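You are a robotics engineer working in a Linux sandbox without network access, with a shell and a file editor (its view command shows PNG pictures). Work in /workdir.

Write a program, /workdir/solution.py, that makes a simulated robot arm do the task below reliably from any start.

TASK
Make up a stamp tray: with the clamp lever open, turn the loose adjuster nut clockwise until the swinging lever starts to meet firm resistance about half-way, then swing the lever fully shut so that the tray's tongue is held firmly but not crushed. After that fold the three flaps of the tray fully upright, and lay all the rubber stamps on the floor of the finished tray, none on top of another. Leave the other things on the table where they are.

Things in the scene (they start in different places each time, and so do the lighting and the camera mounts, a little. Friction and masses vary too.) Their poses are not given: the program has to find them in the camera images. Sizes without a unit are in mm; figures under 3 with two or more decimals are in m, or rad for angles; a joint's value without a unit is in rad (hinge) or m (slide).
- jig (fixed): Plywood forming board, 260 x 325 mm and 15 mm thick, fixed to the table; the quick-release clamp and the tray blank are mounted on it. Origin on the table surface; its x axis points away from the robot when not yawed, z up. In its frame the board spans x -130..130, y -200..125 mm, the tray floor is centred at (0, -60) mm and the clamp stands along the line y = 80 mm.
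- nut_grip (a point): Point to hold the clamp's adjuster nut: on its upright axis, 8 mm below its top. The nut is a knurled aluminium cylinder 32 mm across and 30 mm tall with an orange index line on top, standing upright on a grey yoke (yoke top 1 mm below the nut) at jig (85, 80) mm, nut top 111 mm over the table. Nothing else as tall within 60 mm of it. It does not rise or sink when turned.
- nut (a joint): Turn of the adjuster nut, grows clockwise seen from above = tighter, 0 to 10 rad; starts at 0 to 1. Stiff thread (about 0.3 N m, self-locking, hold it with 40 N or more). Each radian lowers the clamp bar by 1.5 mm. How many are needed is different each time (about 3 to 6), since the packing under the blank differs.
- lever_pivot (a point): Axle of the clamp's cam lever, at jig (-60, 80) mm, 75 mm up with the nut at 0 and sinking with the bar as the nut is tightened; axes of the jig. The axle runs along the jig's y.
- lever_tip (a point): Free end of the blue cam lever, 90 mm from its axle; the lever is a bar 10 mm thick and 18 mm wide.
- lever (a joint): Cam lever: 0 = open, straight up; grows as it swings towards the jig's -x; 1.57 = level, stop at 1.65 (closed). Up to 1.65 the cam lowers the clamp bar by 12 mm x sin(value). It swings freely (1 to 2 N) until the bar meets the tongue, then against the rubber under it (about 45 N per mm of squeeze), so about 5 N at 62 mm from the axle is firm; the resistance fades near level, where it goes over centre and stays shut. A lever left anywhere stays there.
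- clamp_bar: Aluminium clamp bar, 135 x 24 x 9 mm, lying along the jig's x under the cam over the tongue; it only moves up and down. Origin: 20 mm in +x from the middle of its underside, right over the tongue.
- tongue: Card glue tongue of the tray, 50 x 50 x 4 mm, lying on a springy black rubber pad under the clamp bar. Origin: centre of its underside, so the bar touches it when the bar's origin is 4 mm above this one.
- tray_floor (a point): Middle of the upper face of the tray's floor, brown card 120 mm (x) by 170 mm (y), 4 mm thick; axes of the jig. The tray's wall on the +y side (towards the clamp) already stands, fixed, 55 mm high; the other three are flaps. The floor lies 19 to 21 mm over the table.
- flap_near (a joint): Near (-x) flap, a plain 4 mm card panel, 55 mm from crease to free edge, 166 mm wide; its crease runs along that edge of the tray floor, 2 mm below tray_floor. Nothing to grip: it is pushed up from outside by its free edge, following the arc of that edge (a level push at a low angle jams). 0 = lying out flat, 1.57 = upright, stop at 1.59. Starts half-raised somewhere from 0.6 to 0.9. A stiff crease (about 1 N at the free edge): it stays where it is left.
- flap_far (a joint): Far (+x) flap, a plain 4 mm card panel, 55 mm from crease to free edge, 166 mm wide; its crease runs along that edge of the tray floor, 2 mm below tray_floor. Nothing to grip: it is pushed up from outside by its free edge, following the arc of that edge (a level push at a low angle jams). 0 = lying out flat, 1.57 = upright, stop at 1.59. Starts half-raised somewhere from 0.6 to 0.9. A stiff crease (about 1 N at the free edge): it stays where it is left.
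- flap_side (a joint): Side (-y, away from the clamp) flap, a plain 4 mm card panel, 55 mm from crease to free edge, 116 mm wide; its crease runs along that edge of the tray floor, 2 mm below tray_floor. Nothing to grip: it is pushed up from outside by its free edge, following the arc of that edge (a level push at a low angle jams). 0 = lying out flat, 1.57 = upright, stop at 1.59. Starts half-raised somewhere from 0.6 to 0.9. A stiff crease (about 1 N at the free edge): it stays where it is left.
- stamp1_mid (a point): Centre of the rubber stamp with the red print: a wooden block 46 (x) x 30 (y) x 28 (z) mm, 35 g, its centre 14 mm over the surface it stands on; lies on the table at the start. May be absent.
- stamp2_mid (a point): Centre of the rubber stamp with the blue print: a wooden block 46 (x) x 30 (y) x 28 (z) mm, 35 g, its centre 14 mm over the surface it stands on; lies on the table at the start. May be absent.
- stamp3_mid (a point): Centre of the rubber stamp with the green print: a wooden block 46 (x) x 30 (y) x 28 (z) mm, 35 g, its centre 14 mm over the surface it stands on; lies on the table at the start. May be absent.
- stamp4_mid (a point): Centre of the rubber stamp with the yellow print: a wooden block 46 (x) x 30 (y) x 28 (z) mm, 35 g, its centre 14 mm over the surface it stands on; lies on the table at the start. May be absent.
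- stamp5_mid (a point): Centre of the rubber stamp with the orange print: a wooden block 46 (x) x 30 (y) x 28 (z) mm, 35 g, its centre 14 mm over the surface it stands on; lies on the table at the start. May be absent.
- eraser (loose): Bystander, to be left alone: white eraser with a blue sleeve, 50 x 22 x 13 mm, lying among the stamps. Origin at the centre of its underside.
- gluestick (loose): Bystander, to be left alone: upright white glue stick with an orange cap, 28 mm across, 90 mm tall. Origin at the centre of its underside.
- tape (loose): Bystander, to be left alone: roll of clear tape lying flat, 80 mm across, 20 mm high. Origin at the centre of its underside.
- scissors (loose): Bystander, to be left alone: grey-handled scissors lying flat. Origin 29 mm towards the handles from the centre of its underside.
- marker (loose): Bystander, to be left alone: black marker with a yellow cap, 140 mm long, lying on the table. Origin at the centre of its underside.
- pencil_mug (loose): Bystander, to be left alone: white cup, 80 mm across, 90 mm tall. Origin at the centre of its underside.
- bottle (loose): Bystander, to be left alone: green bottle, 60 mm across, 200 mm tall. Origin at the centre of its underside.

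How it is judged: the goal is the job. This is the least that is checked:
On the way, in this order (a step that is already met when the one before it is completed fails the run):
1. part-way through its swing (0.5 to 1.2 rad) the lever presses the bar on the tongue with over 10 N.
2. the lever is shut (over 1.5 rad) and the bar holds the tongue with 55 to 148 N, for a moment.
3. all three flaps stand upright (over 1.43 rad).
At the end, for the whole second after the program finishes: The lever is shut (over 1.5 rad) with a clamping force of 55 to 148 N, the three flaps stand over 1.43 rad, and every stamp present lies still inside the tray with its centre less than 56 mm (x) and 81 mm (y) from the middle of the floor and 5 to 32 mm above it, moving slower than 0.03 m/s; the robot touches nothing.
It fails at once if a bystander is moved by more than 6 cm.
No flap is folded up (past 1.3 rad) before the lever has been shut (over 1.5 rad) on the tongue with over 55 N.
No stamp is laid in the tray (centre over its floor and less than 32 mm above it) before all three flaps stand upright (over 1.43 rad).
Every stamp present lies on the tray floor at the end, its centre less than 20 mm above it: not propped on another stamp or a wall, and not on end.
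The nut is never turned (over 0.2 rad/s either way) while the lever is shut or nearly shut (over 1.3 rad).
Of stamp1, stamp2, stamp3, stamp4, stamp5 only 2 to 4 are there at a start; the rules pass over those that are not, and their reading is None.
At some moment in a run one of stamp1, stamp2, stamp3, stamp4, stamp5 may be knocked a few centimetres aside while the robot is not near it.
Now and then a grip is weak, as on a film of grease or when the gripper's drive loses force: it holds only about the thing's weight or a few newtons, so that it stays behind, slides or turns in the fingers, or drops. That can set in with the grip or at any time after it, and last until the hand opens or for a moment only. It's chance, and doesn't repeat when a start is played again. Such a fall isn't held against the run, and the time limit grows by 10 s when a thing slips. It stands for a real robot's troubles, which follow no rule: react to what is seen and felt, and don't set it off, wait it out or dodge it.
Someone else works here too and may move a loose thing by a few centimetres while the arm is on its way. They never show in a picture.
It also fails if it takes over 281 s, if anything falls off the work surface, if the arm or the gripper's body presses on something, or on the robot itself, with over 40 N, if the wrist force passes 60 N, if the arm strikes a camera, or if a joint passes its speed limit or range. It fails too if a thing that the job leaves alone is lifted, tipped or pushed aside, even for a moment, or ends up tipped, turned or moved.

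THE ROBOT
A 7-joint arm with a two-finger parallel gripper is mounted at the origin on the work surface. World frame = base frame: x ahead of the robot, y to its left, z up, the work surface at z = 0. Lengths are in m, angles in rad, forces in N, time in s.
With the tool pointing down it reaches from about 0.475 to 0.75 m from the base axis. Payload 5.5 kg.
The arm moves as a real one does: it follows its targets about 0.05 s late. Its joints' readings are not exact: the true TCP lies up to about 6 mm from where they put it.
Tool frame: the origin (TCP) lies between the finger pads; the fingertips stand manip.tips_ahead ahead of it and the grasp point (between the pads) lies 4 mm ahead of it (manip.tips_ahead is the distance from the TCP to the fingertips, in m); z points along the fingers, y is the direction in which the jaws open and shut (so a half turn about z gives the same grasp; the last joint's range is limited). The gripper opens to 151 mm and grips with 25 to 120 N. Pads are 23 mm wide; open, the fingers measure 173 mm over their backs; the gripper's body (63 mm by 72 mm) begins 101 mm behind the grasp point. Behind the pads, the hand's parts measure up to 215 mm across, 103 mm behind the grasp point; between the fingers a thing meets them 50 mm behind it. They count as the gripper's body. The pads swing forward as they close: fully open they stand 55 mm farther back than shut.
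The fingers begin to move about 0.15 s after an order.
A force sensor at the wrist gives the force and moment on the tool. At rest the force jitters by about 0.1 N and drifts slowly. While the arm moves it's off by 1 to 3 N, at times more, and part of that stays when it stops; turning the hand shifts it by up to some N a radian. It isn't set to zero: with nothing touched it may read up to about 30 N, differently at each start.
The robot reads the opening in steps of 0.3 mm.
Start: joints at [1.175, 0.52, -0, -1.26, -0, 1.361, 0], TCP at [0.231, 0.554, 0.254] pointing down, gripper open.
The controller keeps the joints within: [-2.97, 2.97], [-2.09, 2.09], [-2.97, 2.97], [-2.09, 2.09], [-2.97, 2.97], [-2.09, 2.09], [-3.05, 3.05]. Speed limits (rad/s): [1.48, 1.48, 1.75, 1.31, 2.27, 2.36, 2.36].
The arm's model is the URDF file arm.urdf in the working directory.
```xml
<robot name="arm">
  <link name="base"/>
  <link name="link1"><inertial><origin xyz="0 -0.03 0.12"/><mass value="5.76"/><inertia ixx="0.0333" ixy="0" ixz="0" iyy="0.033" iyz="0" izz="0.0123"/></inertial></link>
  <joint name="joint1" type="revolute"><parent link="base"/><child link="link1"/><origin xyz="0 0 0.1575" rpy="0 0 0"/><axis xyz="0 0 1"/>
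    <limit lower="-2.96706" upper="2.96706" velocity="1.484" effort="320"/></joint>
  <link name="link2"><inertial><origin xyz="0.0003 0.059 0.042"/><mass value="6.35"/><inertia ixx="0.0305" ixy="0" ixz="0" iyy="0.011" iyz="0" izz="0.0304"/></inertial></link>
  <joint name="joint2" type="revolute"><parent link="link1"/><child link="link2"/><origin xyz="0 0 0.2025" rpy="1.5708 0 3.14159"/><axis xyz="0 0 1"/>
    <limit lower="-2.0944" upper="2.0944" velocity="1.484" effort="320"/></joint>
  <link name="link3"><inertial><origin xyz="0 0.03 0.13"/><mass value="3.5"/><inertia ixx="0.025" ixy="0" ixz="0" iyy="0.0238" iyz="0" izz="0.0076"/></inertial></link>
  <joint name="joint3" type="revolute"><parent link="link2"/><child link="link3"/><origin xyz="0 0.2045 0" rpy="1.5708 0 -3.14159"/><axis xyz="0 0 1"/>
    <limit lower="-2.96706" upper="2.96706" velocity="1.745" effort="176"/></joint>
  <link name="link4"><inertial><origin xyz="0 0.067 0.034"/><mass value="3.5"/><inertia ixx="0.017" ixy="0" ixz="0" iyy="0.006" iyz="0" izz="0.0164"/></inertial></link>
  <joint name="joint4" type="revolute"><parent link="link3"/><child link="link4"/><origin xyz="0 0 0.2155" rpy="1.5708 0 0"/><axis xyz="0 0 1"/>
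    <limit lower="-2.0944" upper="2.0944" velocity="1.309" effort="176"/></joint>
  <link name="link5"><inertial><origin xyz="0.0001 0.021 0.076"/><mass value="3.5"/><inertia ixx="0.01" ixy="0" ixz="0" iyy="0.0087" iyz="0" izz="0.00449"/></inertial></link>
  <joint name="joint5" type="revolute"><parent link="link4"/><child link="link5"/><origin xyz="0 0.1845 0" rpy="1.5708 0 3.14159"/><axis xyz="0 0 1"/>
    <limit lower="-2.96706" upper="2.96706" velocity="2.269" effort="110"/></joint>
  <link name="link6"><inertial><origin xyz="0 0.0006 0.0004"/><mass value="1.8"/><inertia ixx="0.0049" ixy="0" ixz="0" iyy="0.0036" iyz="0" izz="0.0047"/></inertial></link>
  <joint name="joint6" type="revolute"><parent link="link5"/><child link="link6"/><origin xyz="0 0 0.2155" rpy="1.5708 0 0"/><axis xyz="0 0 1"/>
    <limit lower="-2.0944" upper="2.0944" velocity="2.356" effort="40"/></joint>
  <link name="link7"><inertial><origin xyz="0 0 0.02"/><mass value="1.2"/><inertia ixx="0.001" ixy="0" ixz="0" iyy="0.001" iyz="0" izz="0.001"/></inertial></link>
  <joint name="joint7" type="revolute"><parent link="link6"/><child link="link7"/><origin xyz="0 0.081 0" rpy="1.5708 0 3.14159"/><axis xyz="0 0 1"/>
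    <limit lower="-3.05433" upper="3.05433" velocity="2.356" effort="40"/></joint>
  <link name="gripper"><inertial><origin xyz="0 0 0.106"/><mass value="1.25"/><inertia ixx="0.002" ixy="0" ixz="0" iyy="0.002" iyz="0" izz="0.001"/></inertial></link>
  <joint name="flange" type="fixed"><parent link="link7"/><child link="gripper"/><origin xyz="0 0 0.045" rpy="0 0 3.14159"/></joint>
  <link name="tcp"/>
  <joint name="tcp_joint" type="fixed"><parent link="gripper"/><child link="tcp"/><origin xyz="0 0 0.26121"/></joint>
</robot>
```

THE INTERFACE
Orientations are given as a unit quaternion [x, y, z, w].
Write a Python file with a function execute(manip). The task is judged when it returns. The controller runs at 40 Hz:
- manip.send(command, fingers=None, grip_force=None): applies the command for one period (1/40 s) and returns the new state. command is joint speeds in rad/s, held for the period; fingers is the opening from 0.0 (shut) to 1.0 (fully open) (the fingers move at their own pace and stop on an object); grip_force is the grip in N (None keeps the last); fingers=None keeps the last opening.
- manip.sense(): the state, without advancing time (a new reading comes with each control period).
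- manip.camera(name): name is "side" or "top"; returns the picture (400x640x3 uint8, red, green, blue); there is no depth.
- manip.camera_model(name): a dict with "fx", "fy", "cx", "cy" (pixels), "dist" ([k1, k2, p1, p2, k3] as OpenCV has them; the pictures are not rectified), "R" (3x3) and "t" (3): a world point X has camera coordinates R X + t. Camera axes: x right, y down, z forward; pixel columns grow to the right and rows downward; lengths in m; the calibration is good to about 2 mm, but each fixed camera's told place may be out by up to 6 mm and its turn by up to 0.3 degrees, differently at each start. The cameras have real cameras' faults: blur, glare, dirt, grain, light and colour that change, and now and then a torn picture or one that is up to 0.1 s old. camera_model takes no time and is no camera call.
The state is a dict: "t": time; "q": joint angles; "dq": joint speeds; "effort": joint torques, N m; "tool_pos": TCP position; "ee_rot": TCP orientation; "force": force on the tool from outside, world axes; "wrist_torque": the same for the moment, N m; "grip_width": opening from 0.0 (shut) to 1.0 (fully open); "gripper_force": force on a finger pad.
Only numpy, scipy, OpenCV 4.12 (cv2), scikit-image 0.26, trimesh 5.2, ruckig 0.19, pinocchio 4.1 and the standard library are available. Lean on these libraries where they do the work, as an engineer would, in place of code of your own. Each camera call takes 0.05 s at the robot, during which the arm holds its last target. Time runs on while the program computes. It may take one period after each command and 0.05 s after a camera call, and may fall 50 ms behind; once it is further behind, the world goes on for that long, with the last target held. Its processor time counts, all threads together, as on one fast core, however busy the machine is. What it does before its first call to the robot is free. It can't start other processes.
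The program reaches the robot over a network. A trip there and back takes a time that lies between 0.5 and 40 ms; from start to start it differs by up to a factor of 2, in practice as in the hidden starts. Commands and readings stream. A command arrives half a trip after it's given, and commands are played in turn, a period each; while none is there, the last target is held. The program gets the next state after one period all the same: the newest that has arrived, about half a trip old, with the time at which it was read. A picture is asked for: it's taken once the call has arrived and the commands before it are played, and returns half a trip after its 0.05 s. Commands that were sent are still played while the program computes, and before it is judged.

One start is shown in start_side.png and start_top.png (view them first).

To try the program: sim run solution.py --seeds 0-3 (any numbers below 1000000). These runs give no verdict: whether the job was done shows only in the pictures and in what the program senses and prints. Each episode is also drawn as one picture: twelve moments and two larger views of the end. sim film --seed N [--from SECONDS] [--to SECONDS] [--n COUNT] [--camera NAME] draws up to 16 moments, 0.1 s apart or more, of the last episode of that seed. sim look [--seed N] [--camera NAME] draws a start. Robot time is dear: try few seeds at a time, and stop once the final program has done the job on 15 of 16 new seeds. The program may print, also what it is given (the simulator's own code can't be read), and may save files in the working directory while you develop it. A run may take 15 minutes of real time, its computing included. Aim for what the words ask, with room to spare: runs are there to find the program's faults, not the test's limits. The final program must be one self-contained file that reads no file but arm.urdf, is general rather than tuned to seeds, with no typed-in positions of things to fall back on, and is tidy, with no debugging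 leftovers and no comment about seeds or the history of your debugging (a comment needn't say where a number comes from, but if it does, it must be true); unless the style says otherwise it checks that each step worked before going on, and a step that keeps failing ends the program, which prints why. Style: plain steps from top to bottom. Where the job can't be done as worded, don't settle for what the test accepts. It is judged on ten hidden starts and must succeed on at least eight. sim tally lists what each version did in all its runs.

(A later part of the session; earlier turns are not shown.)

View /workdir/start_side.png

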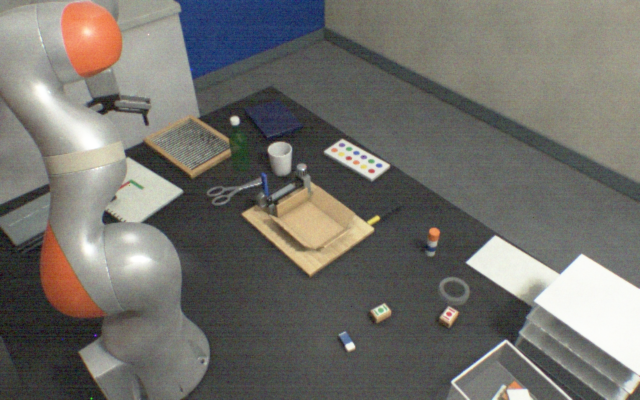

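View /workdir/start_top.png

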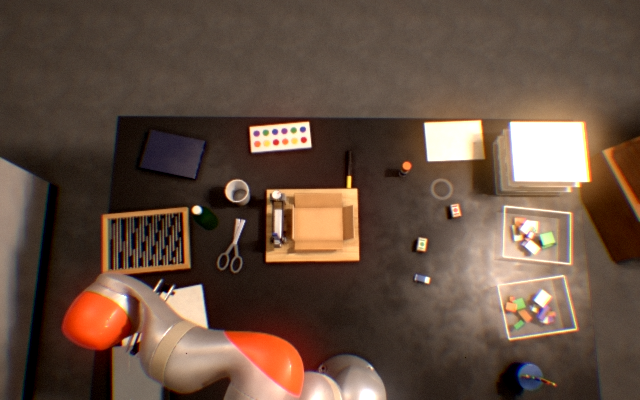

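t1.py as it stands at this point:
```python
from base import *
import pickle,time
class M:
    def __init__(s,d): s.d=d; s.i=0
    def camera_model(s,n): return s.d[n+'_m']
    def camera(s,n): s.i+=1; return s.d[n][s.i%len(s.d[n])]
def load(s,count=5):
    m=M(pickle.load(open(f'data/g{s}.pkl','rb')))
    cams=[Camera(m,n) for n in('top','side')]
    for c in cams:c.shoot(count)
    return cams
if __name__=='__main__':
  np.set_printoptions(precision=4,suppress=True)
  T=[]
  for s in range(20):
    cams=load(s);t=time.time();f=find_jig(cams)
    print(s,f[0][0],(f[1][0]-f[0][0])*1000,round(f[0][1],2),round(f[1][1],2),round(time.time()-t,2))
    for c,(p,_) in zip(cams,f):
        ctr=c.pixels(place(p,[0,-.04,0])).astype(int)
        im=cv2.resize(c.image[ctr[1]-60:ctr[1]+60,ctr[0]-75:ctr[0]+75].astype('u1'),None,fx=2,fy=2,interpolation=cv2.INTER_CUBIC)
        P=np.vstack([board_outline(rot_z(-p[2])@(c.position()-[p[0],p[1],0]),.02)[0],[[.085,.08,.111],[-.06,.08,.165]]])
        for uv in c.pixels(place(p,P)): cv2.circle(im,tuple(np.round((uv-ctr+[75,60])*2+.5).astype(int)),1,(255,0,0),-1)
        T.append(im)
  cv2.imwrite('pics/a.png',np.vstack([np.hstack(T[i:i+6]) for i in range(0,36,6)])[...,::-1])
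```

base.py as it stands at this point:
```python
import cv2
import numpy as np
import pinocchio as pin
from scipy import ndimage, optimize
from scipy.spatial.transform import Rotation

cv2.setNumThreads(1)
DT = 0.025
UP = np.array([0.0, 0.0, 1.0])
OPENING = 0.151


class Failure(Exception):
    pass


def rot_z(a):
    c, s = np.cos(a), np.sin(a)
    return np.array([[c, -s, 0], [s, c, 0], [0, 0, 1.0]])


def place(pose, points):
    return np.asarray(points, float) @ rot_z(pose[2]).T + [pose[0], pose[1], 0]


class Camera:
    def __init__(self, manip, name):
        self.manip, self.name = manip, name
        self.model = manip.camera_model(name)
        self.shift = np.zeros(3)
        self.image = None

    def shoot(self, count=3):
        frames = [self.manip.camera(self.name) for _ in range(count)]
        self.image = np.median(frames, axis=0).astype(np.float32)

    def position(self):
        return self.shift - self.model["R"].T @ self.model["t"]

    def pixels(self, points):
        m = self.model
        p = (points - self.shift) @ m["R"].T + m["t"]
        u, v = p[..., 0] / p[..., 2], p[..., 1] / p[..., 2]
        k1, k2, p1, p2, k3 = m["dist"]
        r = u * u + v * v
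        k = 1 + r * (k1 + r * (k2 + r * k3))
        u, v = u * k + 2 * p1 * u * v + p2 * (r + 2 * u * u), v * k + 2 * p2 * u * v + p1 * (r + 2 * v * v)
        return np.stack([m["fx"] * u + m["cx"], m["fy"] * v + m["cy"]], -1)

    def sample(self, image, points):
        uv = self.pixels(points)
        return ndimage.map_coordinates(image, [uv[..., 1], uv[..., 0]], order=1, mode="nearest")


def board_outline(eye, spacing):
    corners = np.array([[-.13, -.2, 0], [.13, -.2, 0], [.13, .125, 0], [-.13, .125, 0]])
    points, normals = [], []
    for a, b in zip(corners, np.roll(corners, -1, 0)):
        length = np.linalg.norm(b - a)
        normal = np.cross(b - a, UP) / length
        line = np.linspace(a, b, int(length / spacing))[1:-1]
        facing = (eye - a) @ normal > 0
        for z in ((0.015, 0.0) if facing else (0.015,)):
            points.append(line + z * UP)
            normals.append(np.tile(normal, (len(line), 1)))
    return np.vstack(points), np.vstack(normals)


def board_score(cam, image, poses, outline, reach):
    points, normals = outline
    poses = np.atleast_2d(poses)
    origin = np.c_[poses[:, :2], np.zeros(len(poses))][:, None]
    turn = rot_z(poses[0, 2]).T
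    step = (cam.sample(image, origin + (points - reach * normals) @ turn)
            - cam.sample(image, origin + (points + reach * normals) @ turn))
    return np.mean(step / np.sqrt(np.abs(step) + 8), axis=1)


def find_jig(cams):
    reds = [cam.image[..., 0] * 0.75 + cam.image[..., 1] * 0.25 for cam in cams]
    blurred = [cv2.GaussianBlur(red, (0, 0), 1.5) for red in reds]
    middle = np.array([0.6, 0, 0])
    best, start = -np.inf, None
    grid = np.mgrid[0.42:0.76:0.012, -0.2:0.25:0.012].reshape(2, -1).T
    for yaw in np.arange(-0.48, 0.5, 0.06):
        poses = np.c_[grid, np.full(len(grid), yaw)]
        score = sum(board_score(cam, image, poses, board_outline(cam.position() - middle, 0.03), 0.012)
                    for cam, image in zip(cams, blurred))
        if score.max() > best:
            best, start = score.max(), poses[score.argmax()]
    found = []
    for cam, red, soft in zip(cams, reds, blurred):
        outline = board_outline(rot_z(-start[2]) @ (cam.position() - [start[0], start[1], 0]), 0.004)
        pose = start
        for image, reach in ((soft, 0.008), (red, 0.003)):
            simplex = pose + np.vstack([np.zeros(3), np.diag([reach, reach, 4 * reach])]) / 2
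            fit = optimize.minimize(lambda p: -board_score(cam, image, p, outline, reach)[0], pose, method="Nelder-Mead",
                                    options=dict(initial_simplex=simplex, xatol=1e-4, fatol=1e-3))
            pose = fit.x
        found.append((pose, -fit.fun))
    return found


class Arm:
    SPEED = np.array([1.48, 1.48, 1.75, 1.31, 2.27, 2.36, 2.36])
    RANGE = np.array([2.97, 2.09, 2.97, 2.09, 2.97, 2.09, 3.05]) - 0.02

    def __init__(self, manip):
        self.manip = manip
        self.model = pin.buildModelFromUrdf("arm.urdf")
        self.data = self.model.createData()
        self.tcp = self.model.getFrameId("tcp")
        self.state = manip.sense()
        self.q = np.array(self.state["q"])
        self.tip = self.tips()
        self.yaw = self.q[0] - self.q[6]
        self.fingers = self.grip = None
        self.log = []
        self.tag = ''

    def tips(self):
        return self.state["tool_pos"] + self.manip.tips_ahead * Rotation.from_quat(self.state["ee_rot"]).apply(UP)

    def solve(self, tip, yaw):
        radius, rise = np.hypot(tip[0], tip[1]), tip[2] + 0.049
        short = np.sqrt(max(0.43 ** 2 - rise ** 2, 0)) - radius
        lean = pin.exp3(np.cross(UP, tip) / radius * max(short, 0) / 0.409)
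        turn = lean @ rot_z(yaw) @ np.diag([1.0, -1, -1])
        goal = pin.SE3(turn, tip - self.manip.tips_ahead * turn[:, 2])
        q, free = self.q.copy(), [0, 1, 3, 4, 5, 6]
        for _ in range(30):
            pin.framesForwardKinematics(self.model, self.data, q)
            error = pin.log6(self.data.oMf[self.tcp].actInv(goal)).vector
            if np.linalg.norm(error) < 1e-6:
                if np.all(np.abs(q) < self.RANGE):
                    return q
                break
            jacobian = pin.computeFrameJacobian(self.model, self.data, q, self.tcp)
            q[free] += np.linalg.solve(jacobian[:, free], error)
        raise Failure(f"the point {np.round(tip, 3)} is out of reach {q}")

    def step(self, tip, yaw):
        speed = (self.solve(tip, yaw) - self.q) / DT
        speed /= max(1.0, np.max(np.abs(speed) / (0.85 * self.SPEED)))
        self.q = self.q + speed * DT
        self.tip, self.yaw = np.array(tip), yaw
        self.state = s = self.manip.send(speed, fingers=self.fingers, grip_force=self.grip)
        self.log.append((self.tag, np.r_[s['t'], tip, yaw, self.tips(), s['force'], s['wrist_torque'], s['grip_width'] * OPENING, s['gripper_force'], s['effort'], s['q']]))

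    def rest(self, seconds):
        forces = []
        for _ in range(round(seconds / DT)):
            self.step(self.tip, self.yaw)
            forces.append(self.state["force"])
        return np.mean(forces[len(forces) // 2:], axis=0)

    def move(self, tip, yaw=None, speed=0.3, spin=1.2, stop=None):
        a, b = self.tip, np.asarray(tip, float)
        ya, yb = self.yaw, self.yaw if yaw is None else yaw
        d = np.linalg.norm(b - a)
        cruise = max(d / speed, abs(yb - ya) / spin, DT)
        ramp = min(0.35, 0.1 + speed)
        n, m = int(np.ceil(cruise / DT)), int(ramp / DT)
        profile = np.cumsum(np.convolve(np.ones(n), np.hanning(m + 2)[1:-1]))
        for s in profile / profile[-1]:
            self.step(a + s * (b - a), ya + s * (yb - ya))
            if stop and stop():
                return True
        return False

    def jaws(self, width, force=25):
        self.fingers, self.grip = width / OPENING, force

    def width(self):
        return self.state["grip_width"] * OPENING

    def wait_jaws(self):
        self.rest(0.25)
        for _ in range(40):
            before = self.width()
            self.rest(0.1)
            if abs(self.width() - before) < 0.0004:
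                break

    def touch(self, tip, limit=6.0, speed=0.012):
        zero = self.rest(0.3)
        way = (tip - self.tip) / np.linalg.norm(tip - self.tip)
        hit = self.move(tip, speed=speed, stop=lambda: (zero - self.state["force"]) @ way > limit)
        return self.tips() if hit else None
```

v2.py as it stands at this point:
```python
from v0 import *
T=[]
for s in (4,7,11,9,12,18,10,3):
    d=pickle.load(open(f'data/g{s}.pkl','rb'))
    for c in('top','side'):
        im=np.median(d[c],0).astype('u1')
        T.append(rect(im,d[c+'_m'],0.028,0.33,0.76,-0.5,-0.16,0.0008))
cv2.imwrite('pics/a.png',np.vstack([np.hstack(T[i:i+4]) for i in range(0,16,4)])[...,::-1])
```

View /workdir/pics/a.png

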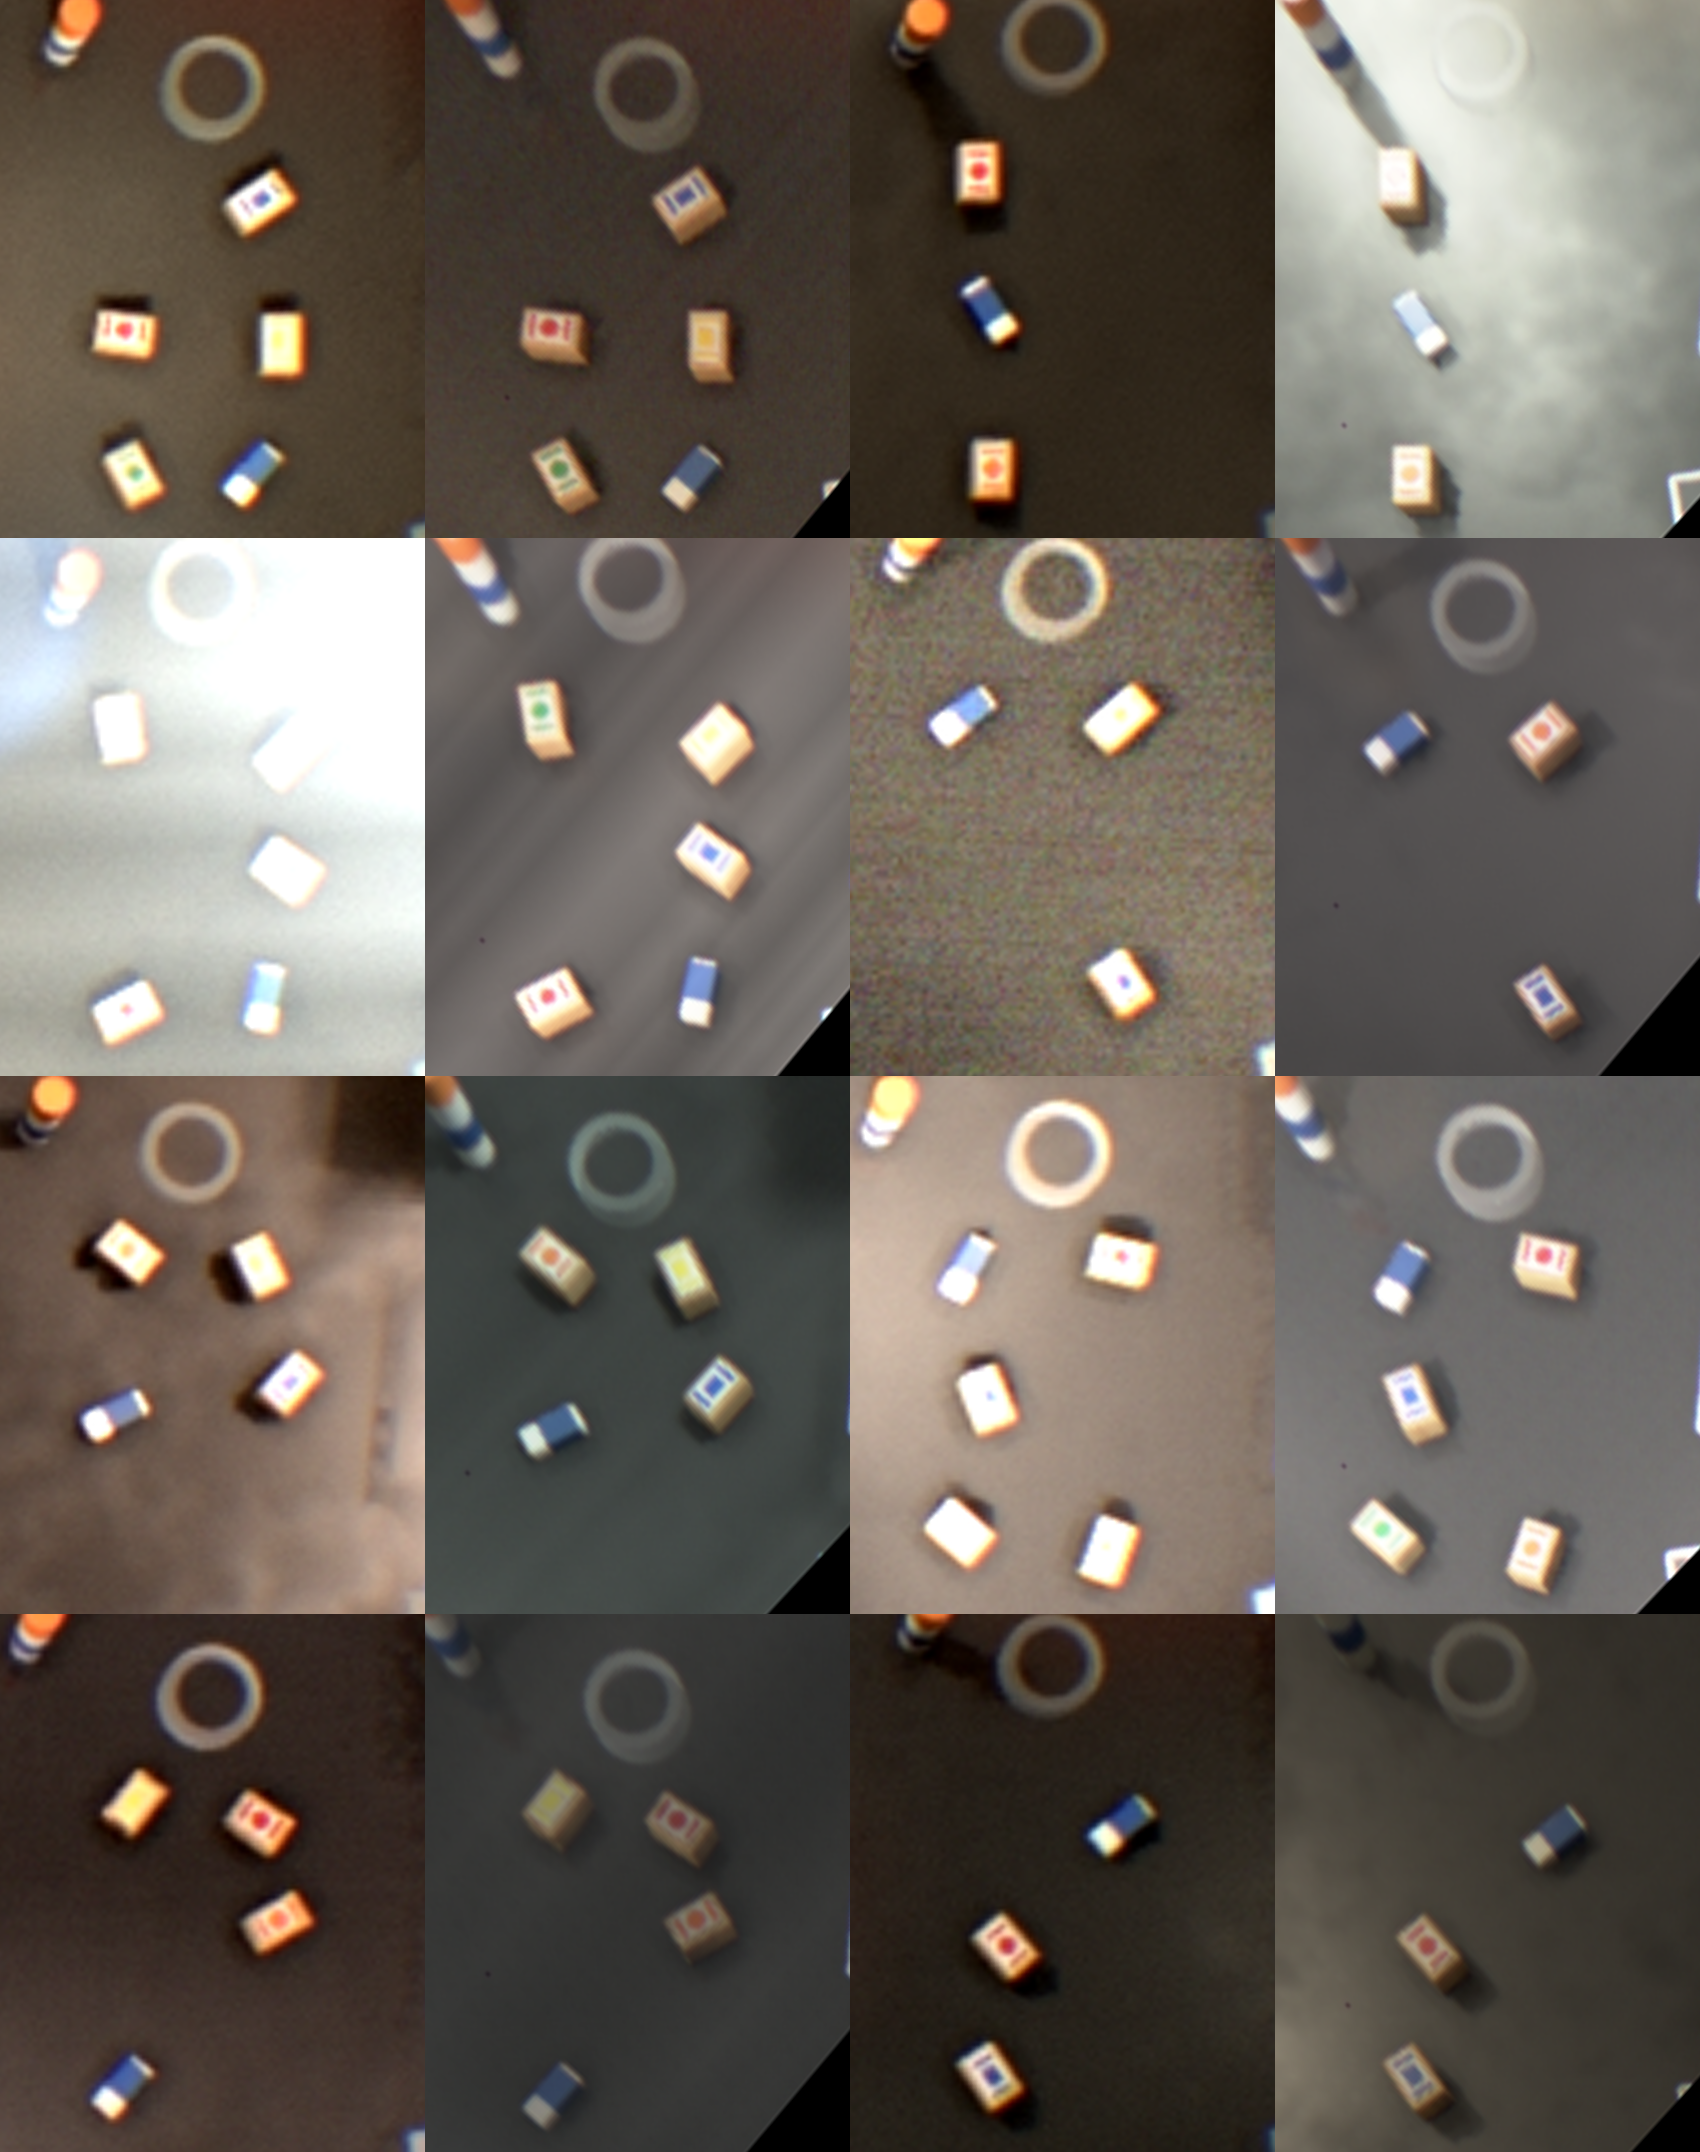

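```bash
cd /workdir; cat > vis.py <<'E'


STAMP = np.array([0.046, 0.030, 0.028])
TABLE_GRID = np.stack(np.meshgrid(np.arange(0.27, 0.8, 0.003), np.arange(-0.56, 0.22, 0.003), [0.0], indexing="ij"), -1)[:, :, 0]


def subtract_background(cam, jig, bare):
    outline = [[x, y, z] for x in (-0.136, 0.136) for y in (-0.206, 0.131) for z in (0, 0.015)]
    outline += [[x, y, 0.078] for x in (-0.066, 0.066) for y in (-0.151, 0.031)]
    on_jig = np.zeros(cam.image.shape[:2], np.uint8)
    cv2.fillConvexPoly(on_jig, cv2.convexHull(cam.pixels(jig.world(outline)).round().astype(np.int32)), 1)
    on_jig = on_jig > 0
    nearest = ndimage.distance_transform_edt(on_jig, return_distances=False, return_indices=True)
    cam.background = cv2.medianBlur(cam.image[tuple(nearest)].astype(np.uint8), 41).astype(np.float32)
    for c in range(3):
        gain, offset = np.polyfit(bare[on_jig, c], cam.image[on_jig, c], 1)
        cam.background[on_jig, c] = gain * bare[on_jig, c] + offset
    change = cam.image - cam.background
    cam.change = np.where((change > 0) | on_jig[..., None], change, 0.25 * change)


def draw_box(points, pose, size, slant, blur):
    def inside(distance):
        return 0.5 + 0.5 * np.tanh(distance / blur)

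    turn = rot_z(pose[2])[:2, :2]
    u, v = ((points - pose[:2]) @ turn).T
    du, dv = slant * size[2] @ turn
    a, b, length = size[0] / 2, size[1] / 2, np.hypot(du, dv)
    across = (u * dv - v * du) / length
    top = inside(a - abs(u)) * inside(b - abs(v))
    whole = (inside(a + abs(du) / 2 - abs(u - du / 2)) * inside(b + abs(dv) / 2 - abs(v - dv / 2))
             * inside((a * abs(dv) + b * abs(du)) / length + blur - abs(across)))
    first = inside(across - (a * np.sign(du) * dv - b * np.sign(dv) * du) / length)
    dot = inside(0.007 - np.hypot(u, v))
    bars = inside(0.002 - abs(abs(u) - 0.014)) * inside(0.009 - abs(v))
    return np.c_[top, (whole - top) * first, (whole - top) * (1 - first), dot, bars], whole


def fit_stamp(cam, centre, floor, yaws, size=STAMP):
    top = np.array([centre[0], centre[1], floor + size[2]])
    eye = cam.position() - top
    slant = eye[:2] / (eye[2] + size[2])
    offsets = np.mgrid[-0.044:0.045:0.00275, -0.044:0.045:0.00275].reshape(2, -1).T
    offsets = offsets[np.hypot(*offsets.T) < 0.044]
    points = top[:2] + slant * size[2] / 2 + offsets
    on_plane = np.c_[points, np.full(len(points), top[2])]
    seen = cam.sample(cam.change, on_plane)
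    seen = np.c_[seen, 1.5 * (seen[:, 0] - seen[:, 2])]
    seen -= seen.mean(0)

    def misfit(pose):
        parts = draw_box(points, pose, size, slant, 0.0025)[0]
        parts -= parts.mean(0)
        colours = np.linalg.solve(parts.T @ parts + 0.3 * np.eye(5), parts.T @ seen)
        return (parts @ colours - seen).ravel()

    start = min((np.r_[top[:2], yaw] for yaw in yaws), key=lambda pose: np.sum(misfit(pose) ** 2))
    fit = optimize.least_squares(misfit, start, x_scale=[0.003, 0.003, 0.15], max_nfev=12, ftol=2e-3)
    whole = draw_box(points, fit.x, size, slant, 0.0025)[1] > 0.6
    colour = np.log((cam.sample(cam.image, on_plane) + 10) / (cam.sample(cam.background, on_plane) + 10))
    warmth = np.percentile((colour[:, 0] - colour[:, 2])[whole], [20,50,80]) if whole.any() else np.zeros(3)
    return fit.x, 1 - 2 * fit.cost / (np.sum(seen ** 2) + 4 * seen.size), warmth, np.sqrt(np.mean(seen**2))


def candidates(cams):
    maps = [np.abs(cam.sample(cam.change, TABLE_GRID + 0.018 * UP)).max(-1) for cam in cams]
    maps = [cv2.GaussianBlur(m, (0, 0), 3.5) / (cv2.GaussianBlur(m, (0, 0), 12) + 5) for m in maps]
    blobs = maps[0] + maps[1]
    peaks = (blobs == ndimage.maximum_filter(blobs, 11)) & (blobs > 2.0)
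    return TABLE_GRID[peaks], blobs[peaks]
E
python - <<'E'
s=open('base.py').read()
s=s.replace('''        uv = self.pixels(points)
        return ndimage.map_coordinates(image, [uv[..., 1], uv[..., 0]], order=1, mode="nearest")''','''        uv = self.pixels(points).astype(np.float32)
        values = cv2.remap(image, uv.reshape(-1, uv.shape[-2], 2), None, cv2.INTER_LINEAR, borderMode=cv2.BORDER_REPLICATE)
        return values.reshape(uv.shape[:-1] + image.shape[2:])''')
open('base.py','w').write(s)
E
cat > t2.py <<'E'
exec(open('base.py').read()+open('clamp.py').read()+open('vis.py').read())
import pickle,time
from t1 import M
np.set_printoptions(precision=2,suppress=True,linewidth=200)
rows=[]
for s in range(20):
    m=M(pickle.load(open(f'data/g{s}.pkl','rb')));cams=[Camera(m,n) for n in('top','side')]
    for c in cams:c.shoot(5)
    f=find_jig(cams);jig=Jig((f[0][0]+f[1][0])/2)
    t=time.time()
    for c,(p,_) in zip(cams,f): c.shift[:2]=jig.world(TRAY)[:2]-place(p,TRAY)[:2]; subtract_background(c,jig,c.image)
    for p,b in zip(*candidates(cams)):
        r=[fit_stamp(c,p,0,np.arange(8)*np.pi/8) for c in cams]
        d=r[1][0]-r[0][0];d[2]=(d[2]+np.pi/2)%np.pi-np.pi/2
        print(s,p[:2],'b%.1f'%b,'R2 %.2f %.2f'%(r[0][1],r[1][1]),'d %5.1f %5.1f %5.2f'%tuple(d*[1e3,1e3,1]),r[0][2],r[1][2],'%.0f %.0f'%(r[0][3],r[1][3]))
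    print('   ',round(time.time()-t,2))
E
OMP_NUM_THREADS=1 python t2.py
```

```text
0 [ 0.29 -0.56] b2.7 R2 0.41 0.21 d  -1.2   3.3  0.98 [0.44 0.83 1.12] [-0.19 -0.01 -0.  ] 37 20
0 [ 0.34 -0.52] b4.1 R2 0.47 0.23 d   1.8   4.5 -1.33 [-0.27 -0.11  0.1 ] [-0.19 -0.01 -0.  ] 45 20
0 [ 0.36 -0.26] b7.9 R2 0.47 0.57 d  11.4  -6.4  0.68 [-0.43  0.01  0.29] [-0.48 -0.07  0.05] 39 31
0 [ 0.47 -0.53] b3.0 R2 0.50 0.17 d   5.0  12.4  1.33 [-0.27 -0.09  0.15] [-0.02  0.01  0.03] 48 24
0 [ 0.51 -0.38] b8.1 R2 0.89 0.93 d   0.6   0.7 -0.02 [0.07 0.23 0.49] [0.14 0.25 0.5 ] 59 45
0 [ 0.58 -0.52] b2.4 R2 0.24 0.23 d   2.0 -13.9  0.08 [0.   0.03 0.05] [-0.05  0.01  0.09] 33 25
0 [ 0.6  -0.56] b2.5 R2 0.38 0.07 d  -0.4  -2.2 -0.94 [-0.26 -0.07  0.22] [-0.02 -0.01 -0.  ] 49 11
0 [ 0.62 -0.26] b7.4 R2 0.87 0.91 d  -0.7  -0.2  0.13 [-0.2  -0.07  0.27] [-0.06  0.24  0.58] 64 47
0 [ 0.63 -0.52] b2.2 R2 0.31 0.22 d  -6.5  19.5 -0.41 [-0.46  0.03  0.09] [-0.06 -0.    0.09] 30 29
0 [ 0.67 -0.33] b3.3 R2 0.38 0.44 d  -3.8   0.5 -0.06 [-0.09 -0.01  0.04] [-0.01  0.01  0.02] 22 16
0 [0.7  0.22] b3.6 R2 0.45 0.79 d   8.2   4.4  1.10 [-0.02 -0.01  0.  ] [0.   0.08 0.15] 3 32
0 [ 0.71 -0.3 ] b3.3 R2 0.39 0.46 d   2.8  -8.5 -0.06 [-0.25 -0.06  0.16] [-0.03  0.01  0.04] 22 17
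0 [ 0.71 -0.56] b4.6 R2 0.64 0.54 d   4.2  14.1  1.54 [-0.19  0.16  0.29] [-0.04  0.    0.03] 52 23
0 [0.71 0.01] b8.3 R2 0.79 0.82 d  -7.7 -12.1 -0.08 [0.47 0.63 1.  ] [0.01 0.32 0.68] 53 40
0 [ 0.72 -0.36] b3.9 R2 0.33 0.43 d  -0.2   2.4 -0.14 [-0.28 -0.04  0.28] [-0.04  0.01  0.05] 26 17
0 [ 0.74 -0.19] b4.8 R2 0.85 0.51 d   5.0  18.6  1.26 [0.04 0.81 0.94] [-0.23  0.03  0.47] 62 27
0 [ 0.8  -0.51] b2.0 R2 0.28 0.46 d -22.8   5.9 -0.49 [0.01 0.36 0.87] [-0.04 -0.    0.02] 61 11
0 [ 0.8  -0.32] b5.6 R2 0.71 0.71 d -10.4  -5.9 -1.14 [-0.22 -0.19  0.02] [-0.02  0.    0.04] 68 51
0 [ 0.8  -0.16] b3.3 R2 0.87 0.87 d -18.1  -8.0 -0.70 [-0.01 -0.    0.01] [0.51 0.81 0.95] 1 47
    0.44
1 [ 0.27 -0.56] b2.6 R2 0.26 0.27 d  -0.9   3.3 -0.32 [0.1  0.53 0.79] [-0.1  0.   0. ] 50 7
1 [ 0.34 -0.51] b3.5 R2 0.47 0.28 d   5.3   3.2  0.96 [-0.34 -0.11  0.11] [-0.1  0.   0. ] 52 7
1 [ 0.47 -0.52] b3.6 R2 0.54 0.22 d   2.4   7.2  1.40 [-0.21 -0.04  0.13] [-0.02  0.    0.03] 49 19
1 [ 0.48 -0.27] b7.6 R2 0.46 0.63 d  -0.8   5.1 -0.06 [-0.63 -0.06  0.2 ] [-0.51 -0.06  0.04] 44 24
1 [ 0.59 -0.52] b2.5 R2 0.10 0.23 d   0.5   1.1  0.43 [-0.44 -0.07  0.02] [-0.06  0.    0.1 ] 43 18
1 [ 0.61 -0.37] b6.7 R2 0.90 0.91 d  -2.7   0.1  0.01 [0.03 0.12 0.37] [0.03 0.15 0.44] 57 26
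1 [ 0.61 -0.27] b7.2 R2 0.89 0.90 d  -2.0  -0.6 -0.05 [-0.14  0.09  0.38] [-0.1   0.21  0.4 ] 56 27
1 [ 0.61 -0.56] b2.3 R2 0.50 0.18 d   6.6  -8.4  0.19 [-0.22 -0.05  0.13] [-0.02 -0.01  0.  ] 53 5
1 [ 0.69 -0.3 ] b3.4 R2 0.37 0.43 d   1.4 -11.0 -0.03 [-0.27 -0.05  0.19] [-0.03  0.    0.04] 30 14
1 [ 0.71 -0.54] b4.0 R2 0.61 0.59 d   0.9  15.5  0.37 [-0.24  0.13  0.24] [-0.06  0.02  0.06] 50 17
1 [ 0.71 -0.02] b8.3 R2 0.80 0.63 d  -3.1 -12.4  1.00 [0.37 0.72 0.84] [-0.    0.14  0.67] 52 24
1 [ 0.72 -0.36] b3.8 R2 0.30 0.47 d  -0.1   6.4  0.14 [-0.28 -0.03  0.29] [-0.04 -0.    0.04] 34 13
1 [ 0.75 -0.2 ] b4.8 R2 0.88 0.48 d  15.6  15.8 -0.08 [0.09 0.89 1.01] [-0.02  0.01  0.47] 59 15
1 [ 0.79 -0.5 ] b2.1 R2 0.26 0.49 d -25.3   9.8  1.04 [-0.2   0.36  0.83] [-0.05  0.    0.03] 51 8
1 [ 0.8  -0.16] b3.0 R2 0.70 0.50 d   3.1   3.0  1.28 [-0.02 -0.01  0.  ] [0.   0.67 0.89] 1 29
1 [ 0.8  -0.31] b6.3 R2 0.70 0.71 d -11.5  -6.7 -1.15 [-0.19 -0.07  0.13] [-0.01  0.02  0.08] 69 32
    0.37
2 [ 0.29 -0.56] b3.3 R2 0.44 0.43 d   1.0  -3.8  1.22 [0.51 0.97 1.37] [-0.12  0.06  0.14] 49 39
2 [ 0.35 -0.51] b4.3 R2 0.45 0.44 d   4.7   6.7  1.12 [-0.65 -0.28  0.25] [-0.12  0.06  0.14] 44 39
2 [ 0.41 -0.36] b8.2 R2 0.95 0.95 d  -1.4  -0.5  0.02 [-0.3   0.02  0.49] [0.21 0.34 0.56] 67 45
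2 [ 0.49 -0.52] b3.2 R2 0.55 0.25 d   1.0  14.4  1.16 [-0.57 -0.35  0.14] [-0.03  0.    0.04] 44 23
2 [ 0.53 -0.38] b7.3 R2 0.91 0.91 d  -1.7  -0.3  0.00 [-0.4  -0.24  0.38] [0.08 0.23 0.48] 52 36
2 [ 0.55 -0.51] b2.5 R2 0.26 0.24 d  -0.4 -15.3  0.10 [-0.01  0.16  0.3 ] [-0.07  0.    0.12] 25 26
2 [ 0.61 -0.28] b8.3 R2 0.54 0.58 d   6.6  -1.8  0.55 [-1.07 -0.25  0.27] [-0.42 -0.06  0.06] 46 33
2 [ 0.61 -0.52] b2.5 R2 0.20 0.23 d  -3.0 -12.6  0.27 [-0.11  0.04  0.15] [-0.08  0.    0.11] 38 25
2 [ 0.62 -0.56] b2.5 R2 0.39 0.11 d   4.1  -5.1 -1.18 [-0.49 -0.15  0.3 ] [-0.03 -0.01  0.  ] 48 10
2 [ 0.67 -0.52] b2.1 R2 0.08 0.26 d  -3.7  -8.5  1.09 [-0.35 -0.17 -0.05] [-0.01  0.01  0.05] 17 26
2 [ 0.71 -0.3 ] b3.5 R2 0.44 0.43 d   2.5  -3.2  0.03 [-0.47 -0.28 -0.02] [-0.03  0.    0.03] 18 13
2 [ 0.73 -0.56] b4.4 R2 0.67 0.39 d  -1.5  10.2 -1.30 [-0.13  0.15  0.31] [-0.02  0.    0.04] 44 24
2 [ 0.73 -0.  ] b8.1 R2 0.80 0.79 d  -6.8 -11.1 -0.01 [0.32 0.64 0.92] [0.01 0.3  0.69] 54 35
2 [ 0.75 -0.36] b3.6 R2 0.35 0.48 d   2.1   2.9  0.03 [-0.48 -0.11  0.38] [-0.03  0.02  0.06] 20 14
2 [ 0.79 -0.2 ] b4.1 R2 0.84 0.42 d  13.0  17.9  0.00 [-0.09  0.84  1.08] [-0.01  0.03  0.53] 60 19
    0.35
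3 [ 0.3  -0.56] b3.1 R2 0.45 0.35 d   3.4   7.4  0.53 [0.59 0.99 1.32] [-0.1  -0.02  0.01] 49 25
3 [ 0.35 -0.52] b4.3 R2 0.44 0.37 d   2.0  10.7  1.12 [-0.41 -0.17  0.26] [-0.1  -0.02  0.01] 41 25
3 [ 0.37 -0.05] b2.1 R2 0.65 0.62 d  -6.5  -8.0 -0.00 [0.   0.02 0.04] [-0.    0.    0.01] 2 9
3 [0.38 0.03] b2.4 R2 0.70 0.81 d -10.1  -7.6  0.16 [-0.02  0.    0.02] [-0.    0.    0.01] 2 8
3 [ 0.39 -0.27] b6.7 R2 0.87 0.90 d  -3.3  -0.0 -0.05 [-0.29 -0.09  0.23] [-0.12  0.1   0.39] 56 22
3 [ 0.48 -0.56] b3.1 R2 0.45 0.24 d  -6.4   7.3 -1.43 [-0.01  0.03  0.32] [-0.01  0.01  0.04] 37 12
3 [ 0.5  -0.28] b7.5 R2 0.92 0.94 d  -4.1   0.2 -0.01 [-0.01  0.18  0.43] [0.13 0.22 0.44] 59 26
3 [ 0.58 -0.37] b7.8 R2 0.59 0.57 d -12.0  -7.2  1.05 [-0.77 -0.22  0.06] [-0.21 -0.    0.02] 46 23
3 [ 0.6  -0.56] b2.5 R2 0.35 0.10 d   7.0  -5.8 -1.39 [-0.35 -0.11  0.34] [-0.03 -0.01  0.01] 42 13
3 [ 0.61 -0.53] b2.2 R2 0.19 0.25 d  -3.5 -11.2  0.30 [-0.01  0.02  0.05] [-0.08  0.    0.12] 33 18
3 [ 0.66 -0.53] b2.0 R2 0.09 0.27 d  -2.7  -6.4  1.20 [0.14 0.19 0.24] [-0.01  0.02  0.07] 13 19
3 [0.68 0.22] b2.1 R2 0.74 0.11 d  -8.5 -25.8  0.92 [-0.07 -0.06 -0.06] [-0.01  0.    0.01] 3 35
3 [ 0.72 -0.56] b5.0 R2 0.69 0.54 d  -3.6  14.0  1.41 [-0.36  0.14  0.25] [-0.03  0.01  0.05] 48 18
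3 [ 0.72 -0.29] b2.7 R2 0.32 0.50 d   4.7  -9.0 -0.34 [-0.46 -0.19  0.16] [-0.03 -0.    0.01] 17 8
3 [ 0.72 -0.02] b7.1 R2 0.78 0.57 d  -3.6 -12.4  0.95 [0.47 0.73 1.14] [-0.01  0.1   0.62] 50 22
3 [ 0.72 -0.36] b3.2 R2 0.33 0.44 d   2.0  -1.2  0.18 [-0.47 -0.18  0.17] [-0.04  0.    0.03] 19 8
3 [ 0.77 -0.23] b3.8 R2 0.84 0.42 d   0.3   0.8  0.59 [0.05 0.88 1.02] [-0.13 -0.01  0.  ] 56 4
3 [ 0.8  -0.32] b3.2 R2 0.75 0.71 d -11.9  -3.1 -1.31 [-0.6  -0.31 -0.04] [-0.01  0.02  0.06] 70 35
3 [ 0.8  -0.18] b2.4 R2 0.03 0.78 d   1.4  -3.6  1.54 [-0.05 -0.02  0.03] [0.04 0.51 0.79] 26 28
    0.42
4 [ 0.3  -0.56] b2.9 R2 0.35 0.38 d   5.4   2.0  1.04 [0.35 0.71 0.91] [-0.14 -0.05  0.02] 52 43
4 [ 0.34 -0.52] b4.9 R2 0.45 0.40 d   4.9   5.9  1.26 [-0.53 -0.21  0.2 ] [-0.14 -0.06  0.02] 54 43
4 [ 0.37 -0.36] b7.5 R2 0.49 0.58 d  -9.1  -5.8 -0.18 [-0.9  -0.34  0.05] [-0.37 -0.03  0.04] 52 32
4 [ 0.38 -0.27] b7.2 R2 0.87 0.91 d   2.5  -3.7  0.05 [-0.15 -0.01  0.2 ] [-0.02  0.15  0.45] 52 38
4 [ 0.47 -0.53] b3.5 R2 0.39 0.19 d   4.0   3.4  1.41 [-0.45 -0.27  0.01] [-0.05 -0.02  0.01] 48 28
4 [ 0.49 -0.39] b7.7 R2 0.89 0.95 d   1.9  -0.9  0.02 [-0.3  -0.12  0.39] [0.15 0.3  0.5 ] 64 46
4 [ 0.5  -0.26] b7.5 R2 0.88 0.92 d   1.3  -3.2 -0.02 [-0.13 -0.01  0.26] [0.13 0.29 0.43] 53 41
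4 [ 0.58 -0.52] b2.4 R2 0.20 0.27 d   2.1 -14.7  0.48 [0.02 0.05 0.07] [-0.08  0.04  0.13] 34 23
4 [ 0.6  -0.37] b7.0 R2 0.88 0.89 d   2.0  -2.3  0.05 [-0.42 -0.26  0.11] [-0.15  0.17  0.46] 64 39
4 [ 0.6  -0.56] b2.7 R2 0.43 0.07 d  -2.8   0.2 -0.11 [-0.51 -0.29 -0.  ] [-0.04 -0.01  0.01] 48 11
4 [ 0.66 -0.53] b2.2 R2 0.08 0.26 d  -1.4  -6.4  0.98 [0.12 0.2  0.28] [-0.05 -0.01  0.07] 31 27
4 [ 0.67 -0.31] b3.0 R2 0.35 0.44 d   3.0  -4.2  0.15 [-0.18 -0.08  0.03] [-0.07 -0.03  0.02] 19 12
4 [ 0.71 -0.56] b4.7 R2 0.70 0.52 d   5.7  13.4  1.44 [-0.35  0.03  0.13] [-0.02  0.01  0.05] 51 21
4 [0.71 0.  ] b7.7 R2 0.81 0.80 d  -5.5 -12.5 -0.01 [0.39 0.58 0.89] [0.02 0.32 0.62] 51 35
4 [ 0.72 -0.36] b3.4 R2 0.31 0.46 d   1.9   4.7  0.16 [-0.35 -0.08  0.15] [-0.13 -0.05  0.02] 24 13
4 [ 0.74 -0.21] b5.0 R2 0.83 0.59 d  -1.5  18.7  1.05 [-0.08  0.6   0.74] [-0.33 -0.02  0.26] 58 33
4 [ 0.8  -0.45] b3.2 R2 0.76 0.68 d   1.4 -15.7  1.34 [-0.59 -0.36 -0.15] [-0.01  0.    0.23] 64 6
4 [ 0.8  -0.32] b7.2 R2 0.66 0.66 d  -7.4  -7.7 -0.88 [-0.57 -0.5  -0.16] [-0.14 -0.02  0.07] 71 42
4 [ 0.8  -0.18] b2.9 R2 0.43 0.86 d -19.9 -10.3  0.54 [-0.05 -0.03 -0.01] [0.52 0.86 0.98] 3 44
    0.43
5 [ 0.29 -0.56] b3.3 R2 0.44 0.26 d  -1.1  -1.6  0.44 [0.46 0.73 0.92] [-0.2  -0.02  0.01] 52 34
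5 [ 0.34 -0.51] b4.7 R2 0.42 0.27 d   4.2   5.1  1.18 [-0.28 -0.01  0.23] [-0.2  -0.02  0.01] 53 35
5 [ 0.38 -0.26] b7.6 R2 0.90 0.91 d   0.5  -2.3 -0.02 [0.13 0.24 0.44] [0.03 0.17 0.47] 65 50
5 [ 0.48 -0.52] b3.5 R2 0.58 0.30 d   4.6  15.0  0.96 [-0.2  -0.02  0.17] [-0.04  0.    0.02] 48 28
5 [ 0.48 -0.25] b7.5 R2 0.74 0.51 d -12.2  -3.2  0.47 [-0.8  -0.36  0.05] [-0.49 -0.11 -0.01] 54 43
5 [ 0.5  -0.38] b7.6 R2 0.87 0.91 d   0.7  -2.4  0.01 [-0.    0.06  0.34] [-0.11  0.02  0.42] 63 48
5 [ 0.59 -0.52] b2.7 R2 0.51 0.21 d  -2.4  21.5  0.86 [-0.38 -0.11  0.05] [-0.08 -0.    0.07] 47 29
5 [ 0.6  -0.56] b2.6 R2 0.38 0.06 d   0.4  -6.3 -1.32 [-0.16  0.02  0.23] [-0.03 -0.01 -0.  ] 54 16
5 [ 0.68 -0.31] b4.0 R2 0.38 0.46 d   6.5  -2.7 -0.07 [-0.08  0.01  0.11] [-0.02  0.    0.02] 24 19
5 [ 0.72 -0.55] b4.3 R2 0.67 0.57 d   3.6   9.4  1.25 [-0.24  0.19  0.32] [-0.05 -0.02  0.02] 56 26
5 [0.72 0.03] b7.9 R2 0.77 0.77 d  -6.0 -10.6 -0.08 [0.39 0.54 0.68] [0.   0.28 0.6 ] 47 42
5 [ 0.72 -0.36] b4.1 R2 0.33 0.44 d   2.8   1.7 -0.15 [-0.21 -0.02  0.26] [-0.03  0.01  0.05] 28 21
5 [ 0.74 -0.19] b5.0 R2 0.84 0.59 d   7.3  19.6  1.26 [0.1  0.74 0.88] [-0.28 -0.01  0.35] 61 33
5 [ 0.8 -0.5] b2.7 R2 0.28 0.59 d -15.2   5.6 -0.38 [-0.06  0.28  0.73] [-0.02  0.    0.07] 56 11
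5 [ 0.8  -0.31] b5.6 R2 0.71 0.73 d  -7.8  -6.5 -1.08 [-0.12  0.01  0.19] [-0.05 -0.01  0.01] 65 47
5 [ 0.8  -0.15] b2.8 R2 0.70 0.63 d   0.4   1.9 -1.25 [0.   0.01 0.02] [0.   0.52 0.67] 2 47
    0.38
6 [ 0.35 -0.52] b2.5 R2 0.42 0.93 d   6.3   3.4 -0.19 [-0.39 -0.14  0.21] [-0.01 -0.   -0.  ] 53 1
6 [ 0.38 -0.28] b7.4 R2 0.47 0.62 d  -9.6  -7.4  0.62 [-0.53 -0.13  0.15] [-0.23 -0.    0.03] 46 23
6 [ 0.47 -0.56] b3.7 R2 0.33 0.32 d  -5.4   5.9 -0.92 [-0.21 -0.03  0.08] [-0.01  0.    0.02] 49 19
6 [ 0.5  -0.26] b7.1 R2 0.88 0.94 d  -3.0  -0.9 -0.03 [-0.08  0.06  0.25] [0.23 0.31 0.46] 56 27
6 [ 0.51 -0.38] b7.1 R2 0.91 0.94 d  -3.7   0.5  0.02 [-0.12 -0.    0.31] [0.23 0.37 0.47] 62 30
6 [ 0.61 -0.52] b2.2 R2 0.08 0.23 d   0.7   2.7  0.44 [-0.5  -0.14  0.04] [-0.08 -0.01  0.12] 42 15
6 [ 0.61 -0.38] b7.0 R2 0.89 0.94 d  -3.2   1.1  0.01 [-0.17  0.01  0.35] [0.24 0.35 0.47] 64 31
6 [ 0.62 -0.56] b2.6 R2 0.44 0.08 d  -0.8  -0.6 -1.26 [-0.39 -0.19  0.01] [-0.02 -0.01  0.  ] 49 9
6 [ 0.67 -0.53] b2.0 R2 0.08 0.42 d  -5.2  -7.8  0.65 [0.02 0.09 0.17] [-0.02  0.01  0.06] 28 18
6 [ 0.67 -0.3 ] b3.2 R2 0.39 0.42 d  -0.0  -0.6 -0.10 [-0.16 -0.07  0.  ] [-0.03 -0.01  0.01] 22 8
6 [ 0.72 -0.56] b4.5 R2 0.67 0.44 d   2.7   5.0 -1.53 [-0.41  0.07  0.19] [-0.02  0.    0.04] 53 13
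6 [0.72 0.01] b7.2 R2 0.79 0.76 d  -4.6 -12.7 -0.06 [0.31 0.5  1.02] [0.   0.33 0.7 ] 56 22
6 [ 0.73 -0.33] b3.6 R2 0.29 0.55 d  -4.2   6.4  0.19 [-0.24 -0.05  0.14] [-0.05 -0.01  0.02] 28 10
6 [ 0.77 -0.2 ] b4.3 R2 0.84 0.56 d  -0.7  19.9  1.09 [-0.08  0.67  0.78] [-0.26  0.    0.36] 62 22
6 [ 0.8  -0.32] b2.6 R2 0.79 0.73 d -10.5  -4.8 -0.68 [-0.36 -0.25 -0.04] [0.01 0.03 0.1 ] 68 28
    0.32
7 [ 0.27 -0.56] b3.4 R2 0.54 0.17 d -14.5  -3.3 -1.17 [0.34 0.71 1.  ] [-0.07  0.01  0.09] 50 33
7 [ 0.33 -0.51] b3.4 R2 0.38 0.23 d  -3.0   8.3  0.74 [-0.47 -0.24  0.05] [-0.08  0.01  0.09] 40 31
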